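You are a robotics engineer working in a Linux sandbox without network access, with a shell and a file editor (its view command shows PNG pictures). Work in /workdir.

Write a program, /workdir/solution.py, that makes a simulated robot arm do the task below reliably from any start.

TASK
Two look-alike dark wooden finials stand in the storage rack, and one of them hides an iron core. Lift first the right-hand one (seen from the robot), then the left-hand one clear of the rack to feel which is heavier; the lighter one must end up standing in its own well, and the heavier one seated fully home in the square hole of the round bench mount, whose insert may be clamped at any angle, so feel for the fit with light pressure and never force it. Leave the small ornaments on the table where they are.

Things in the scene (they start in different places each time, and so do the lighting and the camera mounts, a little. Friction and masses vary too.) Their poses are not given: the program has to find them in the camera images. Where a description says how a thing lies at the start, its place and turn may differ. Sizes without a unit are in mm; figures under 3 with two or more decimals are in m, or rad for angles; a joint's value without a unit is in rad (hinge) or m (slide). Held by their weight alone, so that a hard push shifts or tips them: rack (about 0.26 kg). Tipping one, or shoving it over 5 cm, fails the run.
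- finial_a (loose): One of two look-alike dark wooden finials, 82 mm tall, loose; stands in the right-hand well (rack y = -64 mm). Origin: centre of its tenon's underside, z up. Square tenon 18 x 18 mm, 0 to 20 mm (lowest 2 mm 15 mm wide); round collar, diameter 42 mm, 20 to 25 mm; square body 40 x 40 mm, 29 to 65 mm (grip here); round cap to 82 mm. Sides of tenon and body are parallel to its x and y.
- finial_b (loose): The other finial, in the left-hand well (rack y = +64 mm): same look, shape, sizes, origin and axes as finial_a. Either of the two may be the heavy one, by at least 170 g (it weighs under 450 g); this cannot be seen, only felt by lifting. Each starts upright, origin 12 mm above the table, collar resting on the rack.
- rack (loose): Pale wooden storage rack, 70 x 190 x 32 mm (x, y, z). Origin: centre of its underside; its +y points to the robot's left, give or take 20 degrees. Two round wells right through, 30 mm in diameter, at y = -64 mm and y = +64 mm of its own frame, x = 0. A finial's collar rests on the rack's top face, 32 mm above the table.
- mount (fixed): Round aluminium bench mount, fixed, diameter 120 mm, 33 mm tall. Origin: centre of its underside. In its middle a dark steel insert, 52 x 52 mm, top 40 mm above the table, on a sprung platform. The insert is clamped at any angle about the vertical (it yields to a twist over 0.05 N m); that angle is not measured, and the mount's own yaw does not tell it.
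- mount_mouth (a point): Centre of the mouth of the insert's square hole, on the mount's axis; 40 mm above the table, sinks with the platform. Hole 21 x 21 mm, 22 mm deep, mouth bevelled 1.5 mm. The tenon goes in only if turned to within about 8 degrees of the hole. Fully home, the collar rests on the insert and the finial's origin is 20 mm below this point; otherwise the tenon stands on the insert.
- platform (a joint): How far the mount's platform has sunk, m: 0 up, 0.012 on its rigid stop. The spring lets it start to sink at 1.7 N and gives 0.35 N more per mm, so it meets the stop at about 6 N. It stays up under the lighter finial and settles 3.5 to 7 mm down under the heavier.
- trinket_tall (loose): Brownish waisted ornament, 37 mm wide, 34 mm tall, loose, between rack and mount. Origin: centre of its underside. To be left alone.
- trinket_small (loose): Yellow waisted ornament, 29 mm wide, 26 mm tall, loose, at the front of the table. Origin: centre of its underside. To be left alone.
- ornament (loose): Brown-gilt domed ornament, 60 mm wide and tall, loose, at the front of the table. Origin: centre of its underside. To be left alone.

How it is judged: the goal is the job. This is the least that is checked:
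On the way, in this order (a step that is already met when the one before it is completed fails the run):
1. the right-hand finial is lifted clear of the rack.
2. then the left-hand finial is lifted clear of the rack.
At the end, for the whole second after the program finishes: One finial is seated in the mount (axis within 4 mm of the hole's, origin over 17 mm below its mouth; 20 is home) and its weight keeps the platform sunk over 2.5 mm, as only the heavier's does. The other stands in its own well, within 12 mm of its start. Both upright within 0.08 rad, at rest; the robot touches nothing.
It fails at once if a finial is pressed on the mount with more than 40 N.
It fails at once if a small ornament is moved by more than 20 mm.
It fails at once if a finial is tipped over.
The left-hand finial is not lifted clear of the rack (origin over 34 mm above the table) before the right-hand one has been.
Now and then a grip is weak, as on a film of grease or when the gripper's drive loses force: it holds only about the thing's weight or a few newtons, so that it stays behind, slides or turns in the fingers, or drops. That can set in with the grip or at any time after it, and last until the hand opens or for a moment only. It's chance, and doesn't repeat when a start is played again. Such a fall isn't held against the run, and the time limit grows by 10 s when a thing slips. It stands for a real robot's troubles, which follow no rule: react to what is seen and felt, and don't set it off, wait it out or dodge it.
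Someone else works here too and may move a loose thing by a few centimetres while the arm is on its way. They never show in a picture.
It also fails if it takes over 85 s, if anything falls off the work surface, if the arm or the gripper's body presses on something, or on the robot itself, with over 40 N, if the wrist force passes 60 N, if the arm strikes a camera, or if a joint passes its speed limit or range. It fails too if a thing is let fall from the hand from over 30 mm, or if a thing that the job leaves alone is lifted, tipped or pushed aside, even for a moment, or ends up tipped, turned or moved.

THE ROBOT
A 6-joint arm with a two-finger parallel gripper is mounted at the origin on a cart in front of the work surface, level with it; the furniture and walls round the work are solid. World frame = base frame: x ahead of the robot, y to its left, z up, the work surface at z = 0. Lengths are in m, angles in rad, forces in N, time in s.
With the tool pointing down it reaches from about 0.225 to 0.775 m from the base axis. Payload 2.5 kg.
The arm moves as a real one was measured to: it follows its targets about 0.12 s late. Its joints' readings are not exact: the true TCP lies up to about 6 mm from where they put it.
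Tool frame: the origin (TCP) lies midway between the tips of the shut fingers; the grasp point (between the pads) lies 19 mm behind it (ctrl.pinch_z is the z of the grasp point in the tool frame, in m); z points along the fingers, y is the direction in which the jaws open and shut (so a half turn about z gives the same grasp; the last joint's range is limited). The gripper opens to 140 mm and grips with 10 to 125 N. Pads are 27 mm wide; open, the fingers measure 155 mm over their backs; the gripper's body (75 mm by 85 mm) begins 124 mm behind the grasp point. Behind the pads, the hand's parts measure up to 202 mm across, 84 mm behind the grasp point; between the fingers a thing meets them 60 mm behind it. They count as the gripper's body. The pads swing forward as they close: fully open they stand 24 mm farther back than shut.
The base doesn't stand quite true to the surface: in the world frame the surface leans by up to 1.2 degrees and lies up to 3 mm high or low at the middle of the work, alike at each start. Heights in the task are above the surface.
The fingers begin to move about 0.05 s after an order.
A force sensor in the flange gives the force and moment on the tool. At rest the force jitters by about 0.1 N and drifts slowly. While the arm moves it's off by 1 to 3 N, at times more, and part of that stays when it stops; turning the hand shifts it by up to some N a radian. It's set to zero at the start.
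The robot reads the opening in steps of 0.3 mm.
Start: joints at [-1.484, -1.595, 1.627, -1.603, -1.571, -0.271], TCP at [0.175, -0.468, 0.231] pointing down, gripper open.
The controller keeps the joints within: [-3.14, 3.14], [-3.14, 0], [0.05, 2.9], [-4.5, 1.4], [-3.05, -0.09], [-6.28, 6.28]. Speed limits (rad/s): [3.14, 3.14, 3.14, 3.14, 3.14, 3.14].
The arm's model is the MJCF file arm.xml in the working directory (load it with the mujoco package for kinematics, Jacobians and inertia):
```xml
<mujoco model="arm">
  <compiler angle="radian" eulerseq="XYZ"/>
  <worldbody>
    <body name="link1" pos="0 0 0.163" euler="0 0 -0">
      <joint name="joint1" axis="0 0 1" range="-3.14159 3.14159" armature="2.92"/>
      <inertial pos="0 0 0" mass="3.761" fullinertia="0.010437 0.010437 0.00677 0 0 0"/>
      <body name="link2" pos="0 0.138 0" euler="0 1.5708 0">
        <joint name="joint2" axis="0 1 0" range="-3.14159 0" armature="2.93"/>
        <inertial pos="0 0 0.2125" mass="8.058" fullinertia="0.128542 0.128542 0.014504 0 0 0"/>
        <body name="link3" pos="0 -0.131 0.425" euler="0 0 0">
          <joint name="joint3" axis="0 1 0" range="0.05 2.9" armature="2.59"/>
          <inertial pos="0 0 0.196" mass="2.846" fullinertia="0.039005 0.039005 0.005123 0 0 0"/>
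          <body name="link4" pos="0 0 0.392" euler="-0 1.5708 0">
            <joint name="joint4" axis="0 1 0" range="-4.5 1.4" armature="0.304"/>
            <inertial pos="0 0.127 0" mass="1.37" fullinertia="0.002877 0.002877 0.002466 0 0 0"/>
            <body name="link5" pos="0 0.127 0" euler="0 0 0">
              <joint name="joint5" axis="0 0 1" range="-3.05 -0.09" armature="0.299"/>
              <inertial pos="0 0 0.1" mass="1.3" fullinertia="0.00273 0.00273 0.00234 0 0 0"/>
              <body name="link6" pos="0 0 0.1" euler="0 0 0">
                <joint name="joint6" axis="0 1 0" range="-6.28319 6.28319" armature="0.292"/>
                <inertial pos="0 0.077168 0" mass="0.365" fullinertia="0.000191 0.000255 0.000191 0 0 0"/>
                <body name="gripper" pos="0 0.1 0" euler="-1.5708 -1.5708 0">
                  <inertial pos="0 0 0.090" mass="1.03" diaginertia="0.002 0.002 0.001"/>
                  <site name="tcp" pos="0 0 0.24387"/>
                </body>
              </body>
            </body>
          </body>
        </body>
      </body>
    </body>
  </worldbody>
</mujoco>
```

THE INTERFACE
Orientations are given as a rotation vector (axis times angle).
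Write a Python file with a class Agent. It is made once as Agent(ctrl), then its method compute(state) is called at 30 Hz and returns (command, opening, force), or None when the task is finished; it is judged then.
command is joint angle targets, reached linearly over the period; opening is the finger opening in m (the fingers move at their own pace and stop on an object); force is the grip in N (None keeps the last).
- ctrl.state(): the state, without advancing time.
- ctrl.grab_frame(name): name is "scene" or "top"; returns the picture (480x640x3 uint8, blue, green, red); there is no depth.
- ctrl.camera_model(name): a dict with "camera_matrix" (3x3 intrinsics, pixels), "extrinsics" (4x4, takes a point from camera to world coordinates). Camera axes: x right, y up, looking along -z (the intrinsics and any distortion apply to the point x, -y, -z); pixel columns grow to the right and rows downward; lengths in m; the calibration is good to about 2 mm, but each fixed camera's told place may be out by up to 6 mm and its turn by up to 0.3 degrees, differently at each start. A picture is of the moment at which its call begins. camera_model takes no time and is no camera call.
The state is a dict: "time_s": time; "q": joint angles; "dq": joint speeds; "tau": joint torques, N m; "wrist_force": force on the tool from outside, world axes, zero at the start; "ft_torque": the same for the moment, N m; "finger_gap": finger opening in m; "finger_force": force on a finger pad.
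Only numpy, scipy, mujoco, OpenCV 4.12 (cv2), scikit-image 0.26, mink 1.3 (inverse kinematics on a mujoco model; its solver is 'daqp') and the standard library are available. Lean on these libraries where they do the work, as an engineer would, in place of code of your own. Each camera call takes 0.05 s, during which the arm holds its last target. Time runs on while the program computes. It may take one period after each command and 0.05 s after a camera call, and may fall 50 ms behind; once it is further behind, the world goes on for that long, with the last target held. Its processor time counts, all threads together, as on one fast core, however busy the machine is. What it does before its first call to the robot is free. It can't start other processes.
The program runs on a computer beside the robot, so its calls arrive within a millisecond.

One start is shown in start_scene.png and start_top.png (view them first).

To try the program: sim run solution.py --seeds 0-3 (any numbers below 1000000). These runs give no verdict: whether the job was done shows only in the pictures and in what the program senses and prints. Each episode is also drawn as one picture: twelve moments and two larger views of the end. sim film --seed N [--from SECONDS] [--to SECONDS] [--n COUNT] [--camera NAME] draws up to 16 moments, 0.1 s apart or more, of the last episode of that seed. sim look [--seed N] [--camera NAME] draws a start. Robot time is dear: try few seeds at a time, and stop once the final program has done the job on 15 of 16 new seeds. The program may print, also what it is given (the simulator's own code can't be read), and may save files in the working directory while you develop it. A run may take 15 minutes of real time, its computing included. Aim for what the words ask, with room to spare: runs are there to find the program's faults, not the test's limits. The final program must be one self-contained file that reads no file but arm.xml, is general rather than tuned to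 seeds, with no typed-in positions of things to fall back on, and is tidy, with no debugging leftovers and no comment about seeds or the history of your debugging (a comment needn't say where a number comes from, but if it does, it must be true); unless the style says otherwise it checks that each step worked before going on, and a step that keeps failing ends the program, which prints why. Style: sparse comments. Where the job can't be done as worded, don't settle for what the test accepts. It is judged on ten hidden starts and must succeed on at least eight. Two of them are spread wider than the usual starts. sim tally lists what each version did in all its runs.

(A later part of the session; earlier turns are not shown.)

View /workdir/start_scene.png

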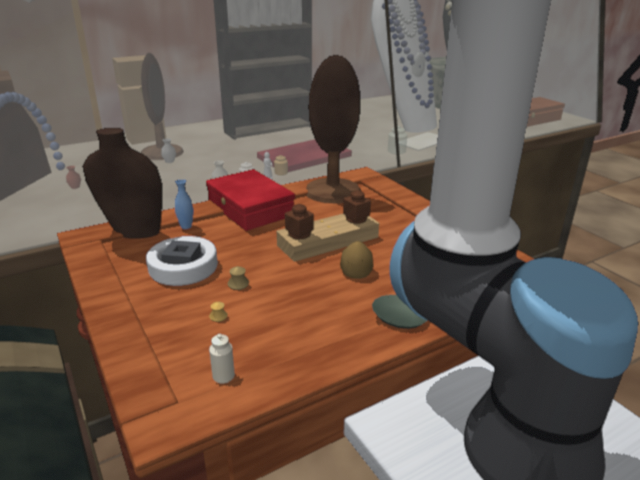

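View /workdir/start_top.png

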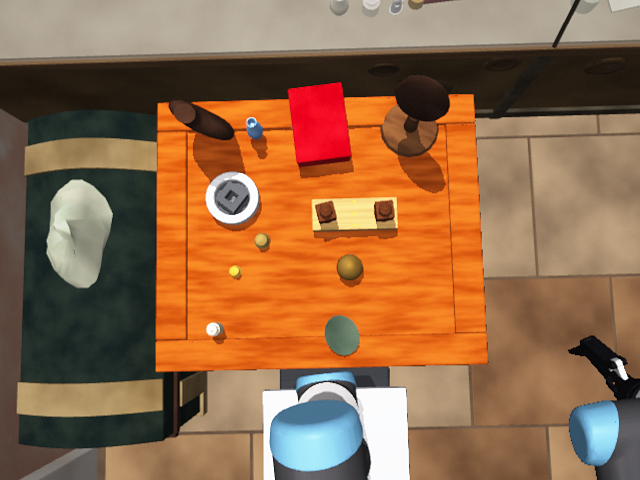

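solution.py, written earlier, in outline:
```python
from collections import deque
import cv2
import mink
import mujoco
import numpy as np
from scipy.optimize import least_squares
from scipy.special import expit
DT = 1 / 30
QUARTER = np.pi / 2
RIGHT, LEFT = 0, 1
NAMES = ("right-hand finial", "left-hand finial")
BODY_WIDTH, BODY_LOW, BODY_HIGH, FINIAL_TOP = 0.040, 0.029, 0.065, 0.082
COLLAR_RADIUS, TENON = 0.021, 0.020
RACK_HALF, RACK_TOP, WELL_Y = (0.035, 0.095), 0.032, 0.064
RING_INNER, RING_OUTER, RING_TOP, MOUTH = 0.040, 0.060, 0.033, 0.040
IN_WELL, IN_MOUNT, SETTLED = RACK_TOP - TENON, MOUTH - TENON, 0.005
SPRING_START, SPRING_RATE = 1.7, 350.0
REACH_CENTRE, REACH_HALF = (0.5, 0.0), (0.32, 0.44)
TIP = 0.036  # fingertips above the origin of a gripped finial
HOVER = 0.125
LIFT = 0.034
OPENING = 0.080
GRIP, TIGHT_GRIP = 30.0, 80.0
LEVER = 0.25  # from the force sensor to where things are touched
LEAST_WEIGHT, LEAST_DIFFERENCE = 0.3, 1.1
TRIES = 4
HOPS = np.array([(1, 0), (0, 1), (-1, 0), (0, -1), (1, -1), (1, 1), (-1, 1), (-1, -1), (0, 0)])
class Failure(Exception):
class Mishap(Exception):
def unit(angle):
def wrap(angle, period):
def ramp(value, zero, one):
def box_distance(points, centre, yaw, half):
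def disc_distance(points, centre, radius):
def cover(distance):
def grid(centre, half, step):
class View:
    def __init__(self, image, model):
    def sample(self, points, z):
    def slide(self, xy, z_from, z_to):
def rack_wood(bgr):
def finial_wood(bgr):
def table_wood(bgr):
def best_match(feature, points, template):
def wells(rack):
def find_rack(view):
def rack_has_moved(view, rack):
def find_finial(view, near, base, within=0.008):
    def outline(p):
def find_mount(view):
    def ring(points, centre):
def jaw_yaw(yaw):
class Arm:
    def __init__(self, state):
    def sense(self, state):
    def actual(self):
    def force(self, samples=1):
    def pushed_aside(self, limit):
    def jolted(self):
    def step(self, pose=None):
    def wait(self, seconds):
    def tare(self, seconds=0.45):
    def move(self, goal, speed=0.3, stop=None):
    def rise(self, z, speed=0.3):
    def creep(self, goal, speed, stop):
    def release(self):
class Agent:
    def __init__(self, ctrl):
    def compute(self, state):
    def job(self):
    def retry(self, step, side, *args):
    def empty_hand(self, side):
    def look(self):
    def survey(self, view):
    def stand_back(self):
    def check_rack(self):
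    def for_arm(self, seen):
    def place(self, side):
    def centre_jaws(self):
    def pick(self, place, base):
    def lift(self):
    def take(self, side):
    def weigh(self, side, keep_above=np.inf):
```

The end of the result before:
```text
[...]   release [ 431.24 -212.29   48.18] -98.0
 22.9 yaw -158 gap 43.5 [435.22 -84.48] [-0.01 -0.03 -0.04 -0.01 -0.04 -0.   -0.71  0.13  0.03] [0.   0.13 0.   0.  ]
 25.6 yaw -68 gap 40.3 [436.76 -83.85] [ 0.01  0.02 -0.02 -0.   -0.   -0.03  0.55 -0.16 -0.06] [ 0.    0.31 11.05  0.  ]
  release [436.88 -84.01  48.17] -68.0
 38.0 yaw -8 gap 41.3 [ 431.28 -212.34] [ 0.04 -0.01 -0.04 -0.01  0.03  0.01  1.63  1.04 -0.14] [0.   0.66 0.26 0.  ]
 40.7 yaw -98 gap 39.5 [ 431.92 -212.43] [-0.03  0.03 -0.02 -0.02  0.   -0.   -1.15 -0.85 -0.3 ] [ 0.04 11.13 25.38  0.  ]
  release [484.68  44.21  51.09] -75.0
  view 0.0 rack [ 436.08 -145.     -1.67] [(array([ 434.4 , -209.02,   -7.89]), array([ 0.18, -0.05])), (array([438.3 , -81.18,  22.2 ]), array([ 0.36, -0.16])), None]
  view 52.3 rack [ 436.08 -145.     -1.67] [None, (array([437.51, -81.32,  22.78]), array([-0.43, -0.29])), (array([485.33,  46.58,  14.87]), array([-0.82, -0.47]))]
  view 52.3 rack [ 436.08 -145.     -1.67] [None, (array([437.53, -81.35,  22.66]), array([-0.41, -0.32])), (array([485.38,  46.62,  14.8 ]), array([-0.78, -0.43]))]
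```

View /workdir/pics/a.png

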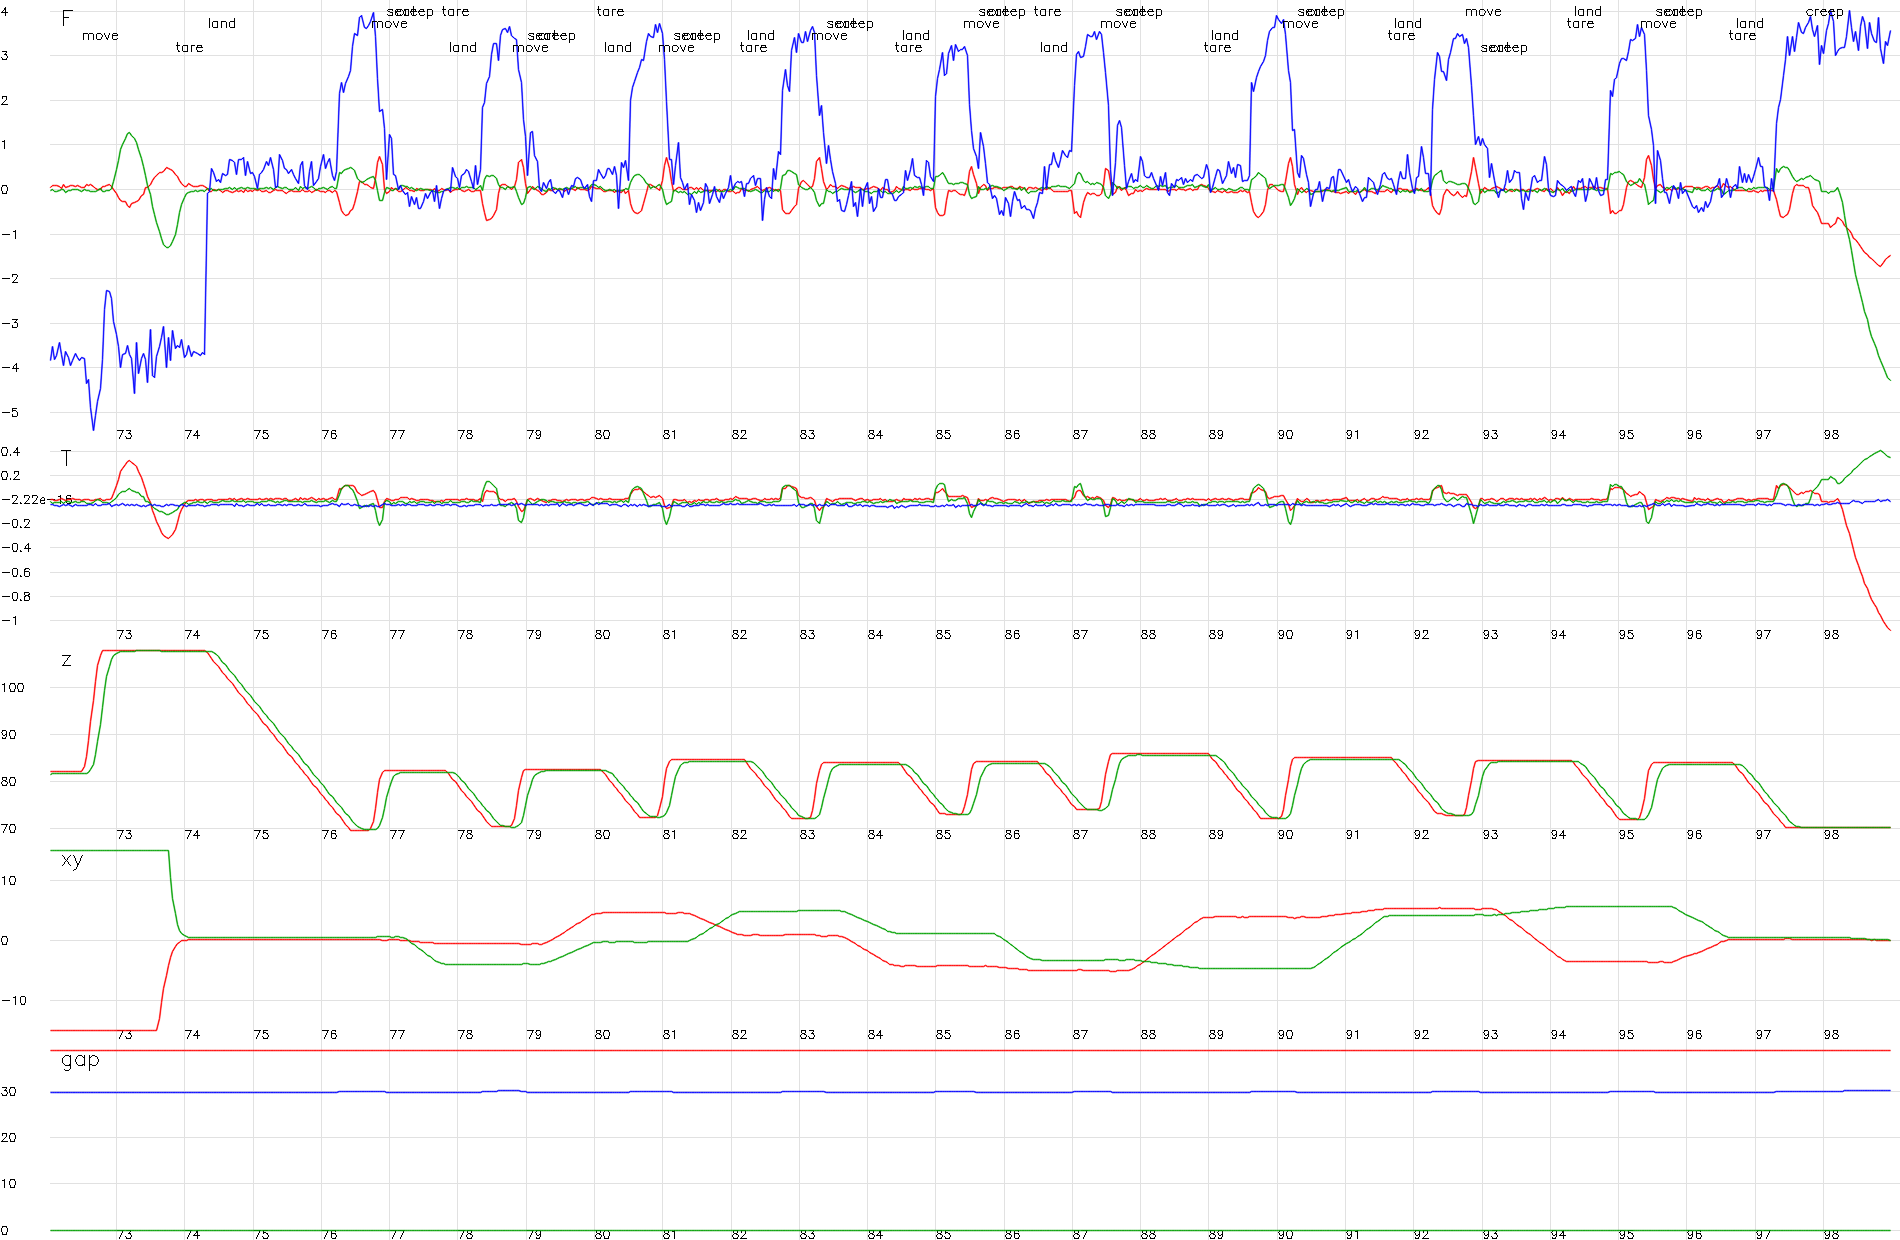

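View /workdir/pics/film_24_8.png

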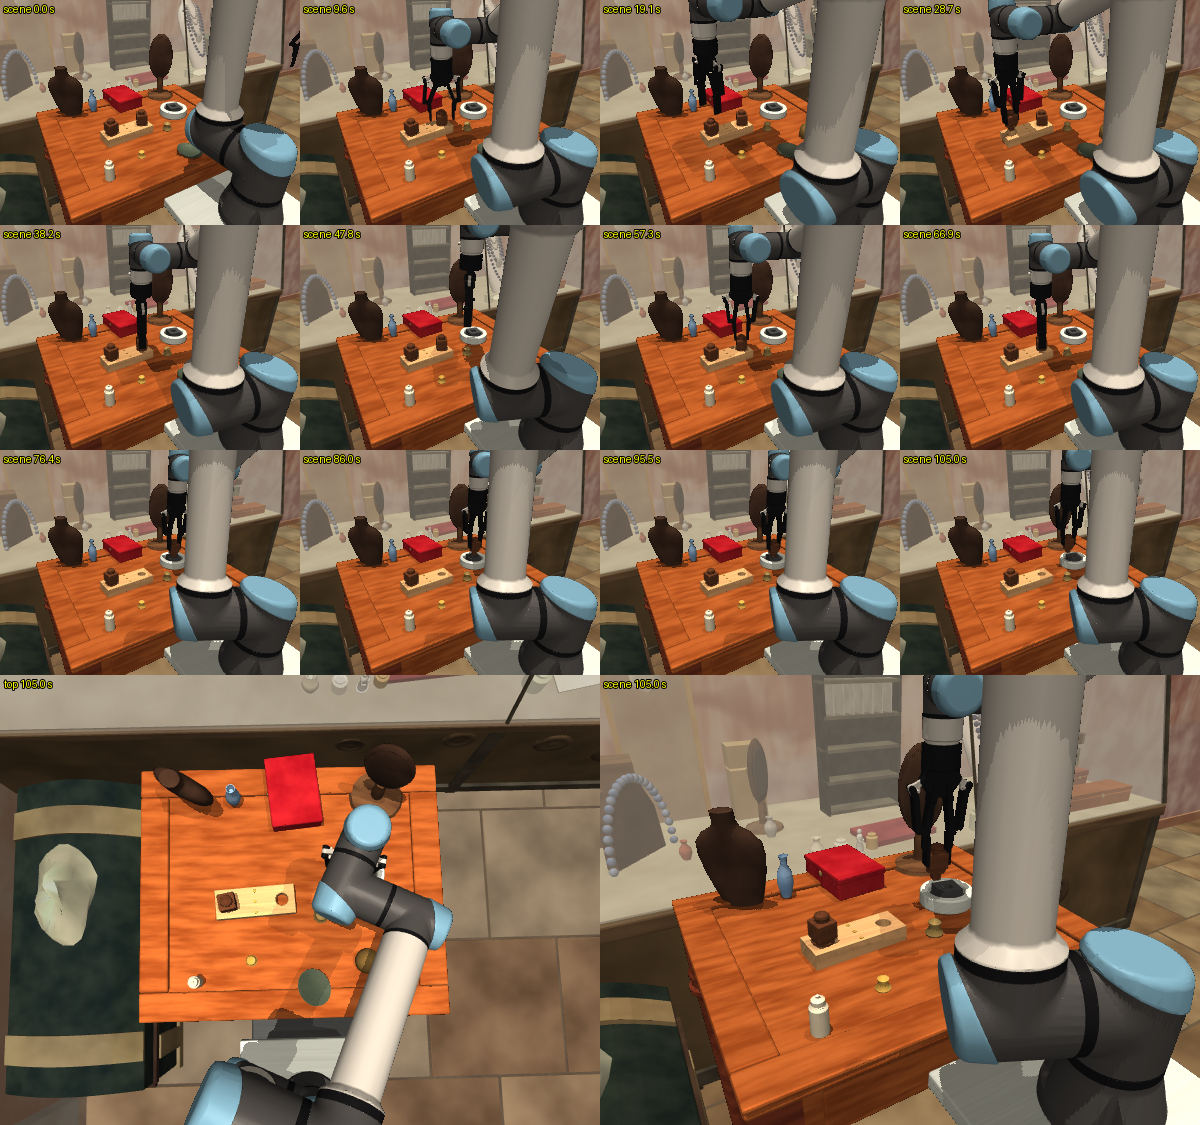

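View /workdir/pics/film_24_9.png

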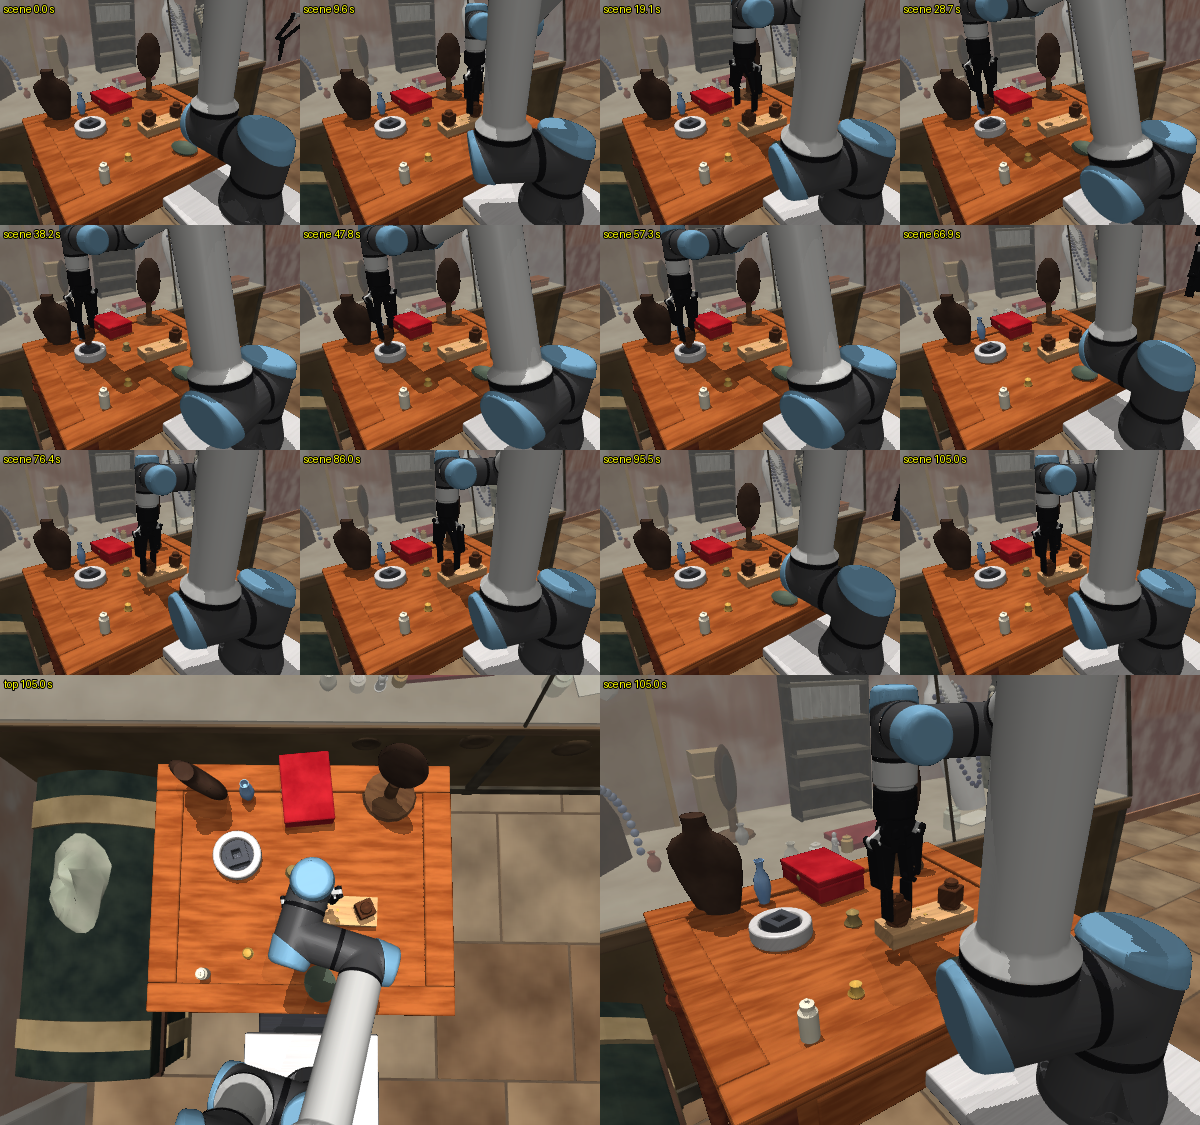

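```bash
cd /workdir/dev; cat > an2.py <<'E'
import pickle,numpy as np,sys,glob
sys.path.insert(0,'..')
from solution import *
np.set_printoptions(precision=2,suppress=True,linewidth=200)
for f,t in((58698,6.1),(57796,24.2),(58275,6.8),(48991,9.8),(54546,10.4),(54546,7.1)):
    L,P=pickle.load(open(f'../data/run_{f}.pkl','rb'))
    i=min((k for k in range(1,len(L)) if L[k-1]['tag']=='centre_jaws' and L[k]['tag']!='centre_jaws'),key=lambda k:abs(L[k]['time_s']-t))
    u=unit(L[i]['pose'][3]);v=unit(L[i]['pose'][3]+QUARTER)
    F0=np.mean([l['wrist_force'] for l in L[i-20:i-8]],0);T0=np.mean([l['ft_torque'] for l in L[i-20:i-8]],0);print(f,t)
    for l in L[i-5:i+5]:
        F=l['wrist_force']-F0
        print(f"  gap {l['finger_gap']*1e3:.1f} pad {l['finger_force']:.3f} M-force",np.array([l['f'][:2]@u,l['f'][:2]@v]),'F',np.array([F[:2]@u,F[:2]@v,F[2]]),f"Tz {(l['ft_torque']-T0)[2]:.3f}",np.array([(l['act'][:2]-L[i-6]['act'][:2])@u*1e3]))
for f in(48991,57796,53851,54546,58698):
    L,P=pickle.load(open(f'../data/run_{f}.pkl','rb'));print(f)
    m=find_mount(View(*P[0]['top']));y=jaw_yaw(m[2]);A=np.array([unit(y),unit(y+QUARTER)]);p0=None
    for i in range(3,len(L)-9):
        if L[i]['tag']=='land' and np.linalg.norm(L[i]['pose'][:2]-m[:2])<.03 and L[i]['f'][2]>1.5 and max(l['f'][2] for l in L[i-3:i])<1.5:
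            p0=L[i]['pose'][:2] if p0 is None else p0
            print('  ',A@(L[i]['pose'][:2]-p0)*1e3,f"z {L[i]['act'][2]*1e3:.1f}",np.array([l['f'][2] for l in L[i-1:i+6]]),A@np.mean([l['f'][:2] for l in L[i:i+4]],0))
E
python an2.py
```

```text
58698 6.1
  gap 59.4 pad 0.000 M-force [ 0.03 -0.02] F [ 0.12 -0.   -0.19] Tz 0.008 [-0.]
  gap 58.3 pad 0.000 M-force [-0.01  0.  ] F [ 0.28 -0.02  0.07] Tz -0.003 [-0.]
  gap 57.2 pad 0.000 M-force [ 0.01 -0.  ] F [ 0.17 -0.    0.02] Tz -0.001 [-0.]
  gap 56.4 pad 0.000 M-force [-0.02  0.02] F [-0.06  0.05 -0.22] Tz 0.001 [-0.]
  gap 55.4 pad 0.000 M-force [ 0. -0.] F [ 0.08 -0.13 -0.02] Tz 0.008 [-0.]
  gap 54.3 pad 0.000 M-force [-0.19  0.02] F [-0.14 -0.07 -0.19] Tz 0.007 [0.01]
  gap 53.3 pad 0.000 M-force [-0.08 -0.03] F [-0.18  0.12 -0.03] Tz -0.006 [0.02]
  gap 55.4 pad 0.000 M-force [0.15 0.02] F [ 0.32  0.   -0.27] Tz -0.004 [-0.03]
  gap 59.9 pad 0.000 M-force [ 0.31 -0.02] F [ 0.54  0.48 -0.07] Tz -0.010 [-0.28]
  gap 60.2 pad 0.000 M-force [ 0.37 -0.02] F [ 0.45  0.19 -0.23] Tz -0.010 [-0.94]
57796 24.2
  gap 48.2 pad 0.000 M-force [-0.01  0.  ] F [ 0.03 -0.1  -0.08] Tz 0.008 [-0.]
  gap 47.4 pad 0.000 M-force [0.01 0.02] F [ 0.16 -0.15 -0.06] Tz 0.003 [-0.]
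  gap 46.4 pad 0.000 M-force [0.01 0.  ] F [0.02 0.04 0.05] Tz 0.005 [-0.]
  gap 45.3 pad 0.000 M-force [ 0.01 -0.01] F [ 0.25 -0.15 -0.07] Tz 0.008 [-0.]
  gap 44.3 pad 0.000 M-force [ 0.02 -0.01] F [0.27 0.16 0.07] Tz 0.003 [-0.]
  gap 43.5 pad 0.001 M-force [0.26 0.03] F [ 0.32 -0.05  0.28] Tz -0.008 [-0.01]
  gap 42.4 pad 0.000 M-force [0.16 0.  ] F [-0.03 -0.07  0.05] Tz 0.011 [-0.02]
  gap 44.5 pad 0.000 M-force [-0.06 -0.04] F [-0.25 -0.08  0.09] Tz 0.002 [0.01]
  gap 48.8 pad 0.000 M-force [-0.03  0.02] F [-0.07 -0.02 -0.05] Tz 0.007 [0.11]
  gap 49.3 pad 0.000 M-force [-0.07 -0.02] F [-0.09 -0.25  0.01] Tz 0.014 [0.24]
58275 6.8
  gap 49.3 pad 0.000 M-force [ 0.01 -0.01] F [-0.01  0.13 -0.25] Tz -0.005 [-0.]
  gap 48.2 pad 0.000 M-force [ 0.   -0.01] F [ 0.01 -0.12 -0.01] Tz -0.009 [-0.]
  gap 47.4 pad 0.000 M-force [ 0.02 -0.  ] F [ 0.01  0.01 -0.02] Tz 0.001 [-0.]
  gap 46.4 pad 0.000 M-force [0.01 0.03] F [-0.07  0.07  0.04] Tz 0.003 [-0.]
  gap 45.3 pad 0.000 M-force [ 0.05 -0.03] F [-0.22 -0.08 -0.15] Tz 0.001 [-0.]
  gap 44.3 pad 0.017 M-force [-0.2  -0.09] F [-0.08 -0.25 -0.17] Tz 0.010 [0.01]
  gap 43.5 pad 0.000 M-force [-0.22 -0.09] F [-0.38 -0.23  0.  ] Tz -0.002 [0.03]
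  gap 45.3 pad 0.000 M-force [0.07 0.03] F [ 0.19  0.05 -0.03] Tz -0.003 [0.]
  gap 53.0 pad 0.000 M-force [ 0.09 -0.  ] F [-0.13 -0.1  -0.09] Tz -0.001 [-0.07]
  gap 61.2 pad 0.000 M-force [ 0.09 -0.  ] F [ 0.3  -0.13  0.06] Tz 0.006 [-0.27]
48991 9.8
  gap 51.4 pad 0.000 M-force [ 0.07 -0.01] F [-0.03 -0.32 -0.2 ] Tz -0.000 [-0.]
  gap 50.4 pad 0.000 M-force [ 0.04 -0.01] F [-0.11 -0.04  0.11] Tz -0.007 [0.]
  gap 49.3 pad 0.000 M-force [0.   0.02] F [0.07 0.14 0.  ] Tz 0.008 [0.]
  gap 48.2 pad 0.000 M-force [ 0.02 -0.  ] F [ 0.08  0.16 -0.  ] Tz 0.005 [0.]
  gap 47.4 pad 0.000 M-force [0.04 0.06] F [-0.09 -0.04 -0.21] Tz -0.005 [0.03]
  gap 46.4 pad 0.009 M-force [0.28 0.06] F [ 0.39  0.04 -0.14] Tz 0.005 [0.04]
  gap 45.3 pad 0.003 M-force [0.23 0.02] F [0.44 0.12 0.14] Tz -0.005 [0.06]
  gap 47.4 pad 0.000 M-force [ 0.02 -0.01] F [ 0.27  0.1  -0.13] Tz 0.003 [0.08]
  gap 51.9 pad 0.000 M-force [-0.07  0.  ] F [-0.    0.07  0.05] Tz 0.002 [0.19]
  gap 52.2 pad 0.000 M-force [-0.12 -0.02] F [-0.05 -0.41  0.1 ] Tz 0.003 [0.44]
54546 10.4
  gap 46.4 pad 0.000 M-force [0.02 0.04] F [ 0.12 -0.02  0.22] Tz -0.003 [0.03]
  gap 45.3 pad 0.000 M-force [0.05 0.02] F [ 0.22 -0.09  0.03] Tz -0.005 [0.04]
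  gap 44.3 pad 0.000 M-force [0.09 0.05] F [ 0.26  0.18 -0.12] Tz 0.004 [0.05]
  gap 43.5 pad 0.000 M-force [0.07 0.06] F [ 0.2   0.21 -0.04] Tz 0.006 [0.05]
  gap 42.4 pad 0.000 M-force [0.11 0.05] F [0.02 0.06 0.08] Tz -0.009 [0.05]
  gap 41.3 pad 0.303 M-force [ 0.81 -0.09] F [ 0.51 -0.16  0.59] Tz 0.002 [0.05]
  gap 40.3 pad 0.947 M-force [ 2.98 -1.5 ] F [ 2.3  -1.46  1.81] Tz -0.001 [0.13]
  gap 42.4 pad 0.000 M-force [ 0.05 -0.  ] F [0.03 0.04 0.18] Tz -0.001 [0.15]
  gap 50.1 pad 0.000 M-force [-0.06 -0.03] F [-0.08 -0.18 -0.04] Tz 0.001 [0.07]
  gap 58.3 pad 0.000 M-force [0.01 0.03] F [-0.15 -0.16  0.04] Tz 0.000 [0.11]
54546 7.1
  gap 53.3 pad 0.000 M-force [ 0.02 -0.01] F [-0.07  0.08  0.19] Tz 0.004 [-0.]
  gap 52.5 pad 0.000 M-force [0.01 0.02] F [-0.05  0.03 -0.01] Tz 0.002 [0.]
  gap 51.4 pad 0.000 M-force [0.04 0.01] F [-0.06 -0.19 -0.05] Tz 0.005 [-0.]
  gap 50.4 pad 0.000 M-force [0.05 0.01] F [ 0.06 -0.17 -0.08] Tz 0.002 [-0.]
  gap 49.3 pad 0.000 M-force [ 0.03 -0.  ] F [-0.12  0.14  0.05] Tz -0.004 [-0.]
  gap 48.2 pad 0.057 M-force [ 0.23 -0.17] F [ 0.45 -0.29  0.04] Tz 0.002 [0.]
  gap 47.4 pad 0.000 M-force [0.01 0.  ] F [0.03 0.   0.05] Tz -0.001 [0.02]
  gap 49.6 pad 0.000 M-force [-0.05 -0.06] F [-0.22 -0.12  0.02] Tz -0.002 [0.03]
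  gap 57.0 pad 0.000 M-force [-0.18  0.01] F [-0.23  0.08  0.28] Tz 0.003 [0.16]
  gap 65.2 pad 0.000 M-force [-0.19  0.05] F [-0.2   0.16  0.29] Tz 0.004 [0.53]
48991
   [0. 0.] z 73.1 [0.6  2.63 2.86 2.94 2.93 2.83 2.98] [-0.1 -0.7]
   [ 4.47 -0.  ] z 72.4 [0.86 1.6  1.98 2.33 0.96 0.36 0.13] [-0.14 -0.38]
   [ 3.99 -0.09] z 55.0 [0.28 2.27 1.92 2.72 2.58 2.93 3.28] [-0.5  -0.66]
57796
   [0. 0.] z 78.4 [0.23 1.64 2.24 2.29 2.47 2.53 2.6 ] [-0.14 -0.66]
   [ 4.5  -0.02] z 77.9 [1.38 2.01 2.13 2.26 2.65 2.94 2.73] [-0.11 -0.7 ]
   [0.  4.5] z 78.5 [0.85 1.99 2.11 0.65 0.17 2.23 2.18] [-0.68 -0.28]
   [-4.51 -0.02] z 78.0 [1.2  2.62 2.82 3.03 3.03 3.04 3.42] [-0.33 -0.77]
   [-0.01 -4.52] z 78.1 [0.79 2.71 2.98 2.45 2.18 2.57 2.9 ] [-0.26 -0.69]
   [ 4.5  -4.52] z 78.1 [-0.26  2.08  2.44  2.31  2.95  3.08  3.34] [-0.12 -0.78]
   [4.5 4.5] z 78.4 [0.12 1.93 1.93 2.29 2.19 2.47 2.68] [ 0.07 -0.62]
   [-4.51  4.48] z 58.3 [-0.13  2.06  2.17  2.13  2.29  2.86  2.85] [-0.26 -0.56]
53851
   [0. 0.] z 74.9 [0.39 2.14 2.39 2.18 2.38 2.54 2.67] [-0.33 -0.53]
   [4.51 0.01] z 74.9 [0.44 1.84 1.94 2.37 2.55 3.02 3.28] [-0.12 -0.58]
   [0.01 4.51] z 77.0 [0.2  2.   2.28 2.42 2.63 2.75 2.91] [-0.19 -0.49]
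   [-4.5 -0. ] z 76.7 [0.79 2.22 2.68 2.33 2.2  3.11 3.42] [-0.29 -0.57]
   [ 0.01 -4.49] z 76.6 [0.18 2.09 2.48 2.68 3.08 2.57 2.61] [-0.23 -0.57]
   [ 4.51 -4.51] z 76.8 [0.86 2.34 3.02 3.11 2.97 2.98 3.2 ] [-0.21 -0.6 ]
   [4.51 4.51] z 76.8 [0.31 2.41 2.2  2.51 2.65 2.75 2.87] [-0.21 -0.55]
   [-4.49  4.51] z 76.5 [-0.12  1.79  2.46  3.08  2.98  2.64  2.64] [-0.25 -0.52]
   [-4.5 -4.5] z 76.6 [0.23 2.22 2.08 2.47 2.51 2.83 2.94] [-0.28 -0.57]
   [-0.02 -0.02] z 74.3 [1.48 1.85 2.03 2.56 2.92 3.44 3.  ] [-0.37 -0.62]
54546
   [0. 0.] z 76.4 [0.24 1.76 2.28 2.49 2.74 2.87 3.2 ] [-0.22 -0.73]
   [5.02 0.12] z 56.5 [0.56 2.22 2.41 2.73 2.85 3.1  3.47] [-0.29 -0.55]
58698
   [0. 0.] z 78.4 [-0.1   1.73  2.41  1.9   2.11  2.35  2.66] [-0.13 -0.59]
   [ 4.49 -0.01] z 78.4 [0.92 2.35 2.66 2.99 2.94 2.82 3.  ] [-0.17 -0.64]
   [-0.01  4.48] z 78.2 [0.37 2.14 2.3  2.11 2.38 2.81 3.21] [-0.14 -0.72]
   [-4.5  0. ] z 78.4 [-0.19  2.26  2.46  2.54  2.8   2.93  3.49] [-0.15 -0.53]
   [ 0.  -4.5] z 76.5 [0.42 1.99 2.56 2.63 2.59 2.91 3.05] [-0.18 -0.54]
   [ 4.5  -4.52] z 78.2 [-0.09  2.43  2.59  2.68  3.    2.98  3.01] [-0.09 -0.72]
   [4.5  4.48] z 78.4 [0.84 2.26 2.29 2.38 2.68 3.1  3.33] [-0.12 -0.7 ]
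   [-4.51  4.49] z 78.0 [1.13 1.79 2.15 2.25 2.95 3.17 3.16] [-0.14 -0.69]
   [-4.5 -4.5] z 78.4 [-0.3   1.51  2.26  2.3   2.55  2.59  3.39] [-0.31 -0.54]
   [-0.   -0.01] z 78.4 [0.13 2.04 1.92 2.4  2.38 2.34 2.7 ] [-0.16 -0.64]
```

```bash
cd /workdir/dev; cat > an3.py <<'E'
import pickle,numpy as np,sys,glob
sys.path.insert(0,'..')
from solution import *
np.set_printoptions(precision=0,suppress=True,linewidth=220)
for f in glob.glob('../data/run_*.pkl'):
    L,P=pickle.load(open(f,'rb'))
    for i in range(1,len(L)):
        if L[i-1]['tag']=='centre_jaws' and L[i]['tag']!='centre_jaws':
            j=i-1
            while L[j]['tag']=='centre_jaws': j-=1
            u=unit(L[i]['pose'][3]); d=np.array([(l['act'][:2]-L[j+1]['act'][:2])@u*1e6 for l in L[j-4:i+2]])
            print(f[-9:-4],f"{L[i]['time_s']:5.1f} gap {L[i]['finger_gap']*1e3:.1f} push {L[i]['f'][:2]@u:5.2f} pre",d[:5],'max early %.0f'%abs(d[5:-8]).max() if len(d)>14 else '',d[-9:])
E
python an3.py
```

```text
49808   6.8 gap 41.3 push -2.06 pre [2. 0. 4. 0. 0.] max early 4 [   0.   -2.   -1.    2.   -1.    0.    3.  -23. -116.]
49808  10.0 gap 44.3 push -1.00 pre [-0. -0. -2. -2. -0.] max early 2 [ -0.  -2.  -0.   0.  -2.   0.  -0. -26. -77.]
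49808  22.2 gap 41.3 push -0.45 pre [-1. -3. -3. -3. -4.] max early 4 [ -4.  -4.  -2.  -4.  -4.   1.   0. -12. -41.]
49808  24.9 gap 40.3 push  0.23 pre [-3. -3. -2. -5.  1.] max early 5 [-3. -3. -4. -3. -5. -4. -2. -1. 27.]
49808  37.3 gap 41.3 push  0.57 pre [-2. -4. -4. -4. -4.] max early 6 [-4.  0.  0. -6. -4. -2. -4. -4. 81.]
49808  40.0 gap 40.3 push -0.79 pre [ 2.  2. -0.  2.  2.] max early 2 [  0.   0.   0.   6.   2.   2.   0.   0. -28.]
48991   6.7 gap 54.3 push -0.90 pre [ 0. -0.  0. -1.  0.] max early 6 [  6.   1.   0.   0.   0.  -4.   0.  -5. -56.]
48991   9.8 gap 46.4 push  0.28 pre [ 1.  1. -0. -0. -0.] max early 6 [ 1.  1.  0.  5.  1.  5. 31. 44. 62.]
48991  22.3 gap 41.3 push  1.22 pre [-4.  5.  0. -4. -2.] max early 7 [ 1. -1.  4. -6.  0.  1.  4. 39. 29.]
48991  25.0 gap 40.5 push  0.10 pre [-4. -4. -4. -4. -4.] max early 4 [-4. -4. -4. -4. -4.  0. -4. 75. 88.]
48615   7.7 gap 45.3 push -1.66 pre [-3.  0.  0.  0.  0.] max early 0 [  0.   0.   0.   0.   0.   0.   0. -13. -51.]
48615  10.7 gap 47.4 push  1.29 pre [-0. -0. -0. -2. -0.] max early 3 [ 0.  0.  0.  0.  0. -2.  3.  3. 98.]
48615  22.9 gap 43.5 push -0.71 pre [-4. -4.  0.  0.  3.] max early 3 [  0.   0.   0.   0.  -3.   0.   3.  -6. -32.]
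48615  25.6 gap 40.3 push  0.55 pre [ 6. -0.  6. -0.  3.] max early 6 [ 3.  3.  3.  6. -0. -0.  3.  6. 49.]
48615  38.0 gap 41.3 push  1.63 pre [-3. -3.  4. -2.  4.] max early 4 [ -3.  -2.  -1.  -3.  -2.  -2.  -2.   4. 108.]
48615  40.7 gap 39.5 push -1.15 pre [-3. -3. -0. -3. -3.] max early 3 [  0.  -3.  -3.  -3.  -3.  -3.  -3. -41.  -1.]
57796   6.5 gap 40.5 push  0.26 pre [ 0.  0. -2.  0. -2.] max early 4 [ -2.   0.  -2.  -2.  -2.   0.   2. -14. -41.]
57796   9.5 gap 48.2 push  0.95 pre [2. 2. 8. 4. 3.] max early 8 [  8.   8.   4.   4.   6.   4.   2.  76. 172.]
57796  21.6 gap 40.3 push -0.69 pre [-0. -0. -7. -0. -0.] max early 4 [ 4.  4. -0. -0. -0. 28. 33. 29. 75.]
57796  24.2 gap 43.5 push  0.26 pre [-0. -0. -0. -0.  0.] max early 4 [  0.   4.   0.   0.   0.   0.   0.  -8. -20.]
57796  36.4 gap 40.3 push  2.34 pre [ 4.  0.  0.  4. -0.] max early 5 [ 2. -2.  0.  0.  0.  0.  0. 11. 43.]
57796  39.1 gap 40.3 push -1.85 pre [-2. -0. -0. -2.  0.] max early 2 [  0.   0.   0.  -3.   0.  -2.   0.  -6. -48.]
58698   6.1 gap 54.3 push -0.19 pre [0. 0. 0. 3. 0.] max early 7 [ 0.  4.  0.  3.  0.  0.  0. 11. 24.]
58698   9.3 gap 45.3 push  0.79 pre [-5.  2. -0. -0.  2.] max early 7 [ 0.  0.  2.  0. -3.  2. -3.  6. 49.]
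58698  21.5 gap 61.5 push  2.62 pre [-1. -1. -1. -1. -2.]  [ -1.  -1.  -1.  -1.  -2.   0.  -1.  42. 124.]
58698  24.1 gap 44.3 push  2.10 pre [ 4.  4. -0. -1. -0.] max early 4 [  0.   0.   0.   0.   0.   0.   0.  15. 125.]
58698  73.6 gap 46.4 push  2.29 pre [ 4. -2.  2.  4.  4.] max early 6 [ 2.  0.  2.  0.  0. -2.  2. 13. 74.]
58698  76.3 gap 40.3 push -2.75 pre [-2. -2. -2. -2. -2.] max early 4 [  -2.    2.   -2.   -2.   -4.   -2.   -2.  -24. -113.]
58698  88.0 gap 40.3 push -0.84 pre [1. 3. 9. 7. 7.] max early 9 [ -3.   2.   2.   0.   7.   6.   8. -22. -81.]
58698  90.7 gap 40.3 push -2.28 pre [-9. -4. -1. -2. -6.] max early 6 [ -4.  -3.  -6.  -4.  -4.  -3.  -1. -13. -18.]
44496   7.3 gap 40.3 push  0.93 pre [ 4. 10.  4.  0.  0.] max early 6 [ -2.  -1.  -1.   0.   6. -25. -32. -37. -59.]
44496  10.5 gap 42.4 push  0.62 pre [-0. -0.  1.  4. -0.] max early 5 [ 1. -0.  1. -0.  1.  5.  1.  9. 36.]
44496  22.8 gap 44.3 push -1.69 pre [-0.  0.  0.  0. -2.] max early 6 [  -2.   -2.    0.   -2.    0.    0.    0.  -22. -110.]
44496  25.5 gap 41.3 push  1.79 pre [-0. -0.  4. -0. -0.] max early 4 [ -0.  -0.  -0.  -0.   4.  -0.  -0.  26. 100.]
55758   7.2 gap 45.3 push  0.99 pre [5. 3. 2. 2. 0.] max early 2 [ 0.  0.  2.  2.  2.  2.  0. 45. 77.]
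55758  10.5 gap 40.3 push  0.85 pre [-0.  1.  1.  1. -0.] max early 10 [ 1.  0.  0.  1.  4.  1.  0.  4. 86.]
55758  22.2 gap 40.3 push  0.17 pre [ 2. -6.  0. -2.  0.] max early 2 [  0.   0.   0.  -2.   0.  -2.  -2. -13.  57.]
55758  24.9 gap 41.3 push  0.76 pre [-0.  2.  2. -0.  0.] max early 2 [ 0.  0.  6.  2.  0.  0.  0.  6. 20.]
55758  36.8 gap 41.3 push -0.64 pre [ -3.  -8.  -6.  -3. -14.] max early 11 [  2.  -6.  -6.  -5.  -1.  -8.  -6.  -6. -26.]
55758  39.5 gap 39.5 push  0.20 pre [-0.  3. -0. -0.  3.] max early 8 [  0.   0.   3.   0.   0.   0.   0.  -8. -53.]
55758  51.2 gap 40.3 push  0.99 pre [ 1.  0.  0. -2.  0.] max early 6 [-2.  0. -2. -3. -2.  0.  0. 31.  2.]
55758  54.0 gap 39.5 push -0.66 pre [ 5.  3. -1. -2. -2.] max early 6 [-2.  1. -2. -2.  4. -2.  1. 64. 84.]
58275   6.8 gap 44.3 push -0.20 pre [ 2. -4.  0.  0. -6.] max early 6 [ 0.  3.  0.  0.  0.  0.  0. 17. 33.]
58275   9.4 gap 63.3 push  0.42 pre [-1. -1. -0. -2. -0.] max early 4 [-1.  0.  0.  0. -3. -1. -1.  0. 51.]
58275  22.0 gap 46.4 push  0.73 pre [2. 3. 4. 1. 0.] max early 4 [ 0.  0.  0. -1.  0.  4. -1. 46. 74.]
58275  24.6 gap 42.4 push  0.44 pre [-0. -0. -0. -0.  4.] max early 4 [  1.   0.   0.   0.   0.   0.   0.  64. 149.]
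53851   8.0 gap 43.5 push  1.32 pre [-1.  3.  3.  3.  3.] max early 3 [  3.   2.   3.   3.   3.   2.   3.  29. 119.]
53851  11.2 gap 42.4 push -1.15 pre [-4. -4. -4. -4. -4.] max early 5 [  -4.   -4.   -4.    0.   -4.   -4.   -4.   -4. -108.]
53851  23.4 gap 40.5 push  0.94 pre [-1.  0.  0. -1.  0.] max early 5 [   0.    0.    0.   -1.    0.    0.    0.  -13. -104.]
53851  26.1 gap 40.5 push -0.19 pre [-0.  0. -0. -0. -0.] max early 4 [ 0.  0.  0.  0.  0.  0.  0. -2.  6.]
53851  38.3 gap 41.3 push -0.84 pre [-1. -3. -3.  3.  1.] max early 3 [  1.   1.   0.   3.   1.   1.   3. -32. -69.]
53851  41.1 gap 39.5 push  0.68 pre [-1. -0.  4. -1. -0.] max early 1 [ 0.  0.  0. -1. -1.  0.  0. 53. 27.]
53851  52.7 gap 41.3 push  0.90 pre [4. 8. 1. 1. 6.] max early 8 [  1.   1.   8.   1.   1.   8.   1.  72. 149.]
53851  55.5 gap 39.5 push  0.44 pre [-5. -6. -5. -5. -6.] max early 6 [ -1.  -6.  -6.  -6.  -0.  -1.  -6.   1. -12.]
53851  67.2 gap 39.8 push -1.68 pre [-5. -3. -5. -3. -3.] max early 5 [ 1. -1.  1.  1.  1.  1.  1. 11. 76.]
53851  69.9 gap 39.5 push  0.26 pre [-0.  4. -0. -0. -1.] max early 6 [  0.   0.   3.   0.  -1.  -1.   0. -44. -47.]
54546   7.1 gap 48.2 push  0.23 pre [ 4. -2. -1.  0.  0.] max early 5 [-1. -1. -1. -1. -1. -1. -1.  2. 21.]
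54546  10.4 gap 41.3 push  0.81 pre [-0. -0. -0. -0. -1.] max early 5 [  0.   0.  31.  37.  47.  48.  48.  48. 130.]
54546  22.7 gap 41.3 push -1.81 pre [-3. -6.  0.  0. -1.] max early 6 [  -2.   -4.   -4.   -4.   -4.   -4.    0.  -16. -127.]
54546  25.2 gap 45.3 push  1.62 pre [-0. -0.  0.  0.  4.] max early 6 [ -0.  -0.   6.  -0.   0.   0.  -0.  43. 120.]
```

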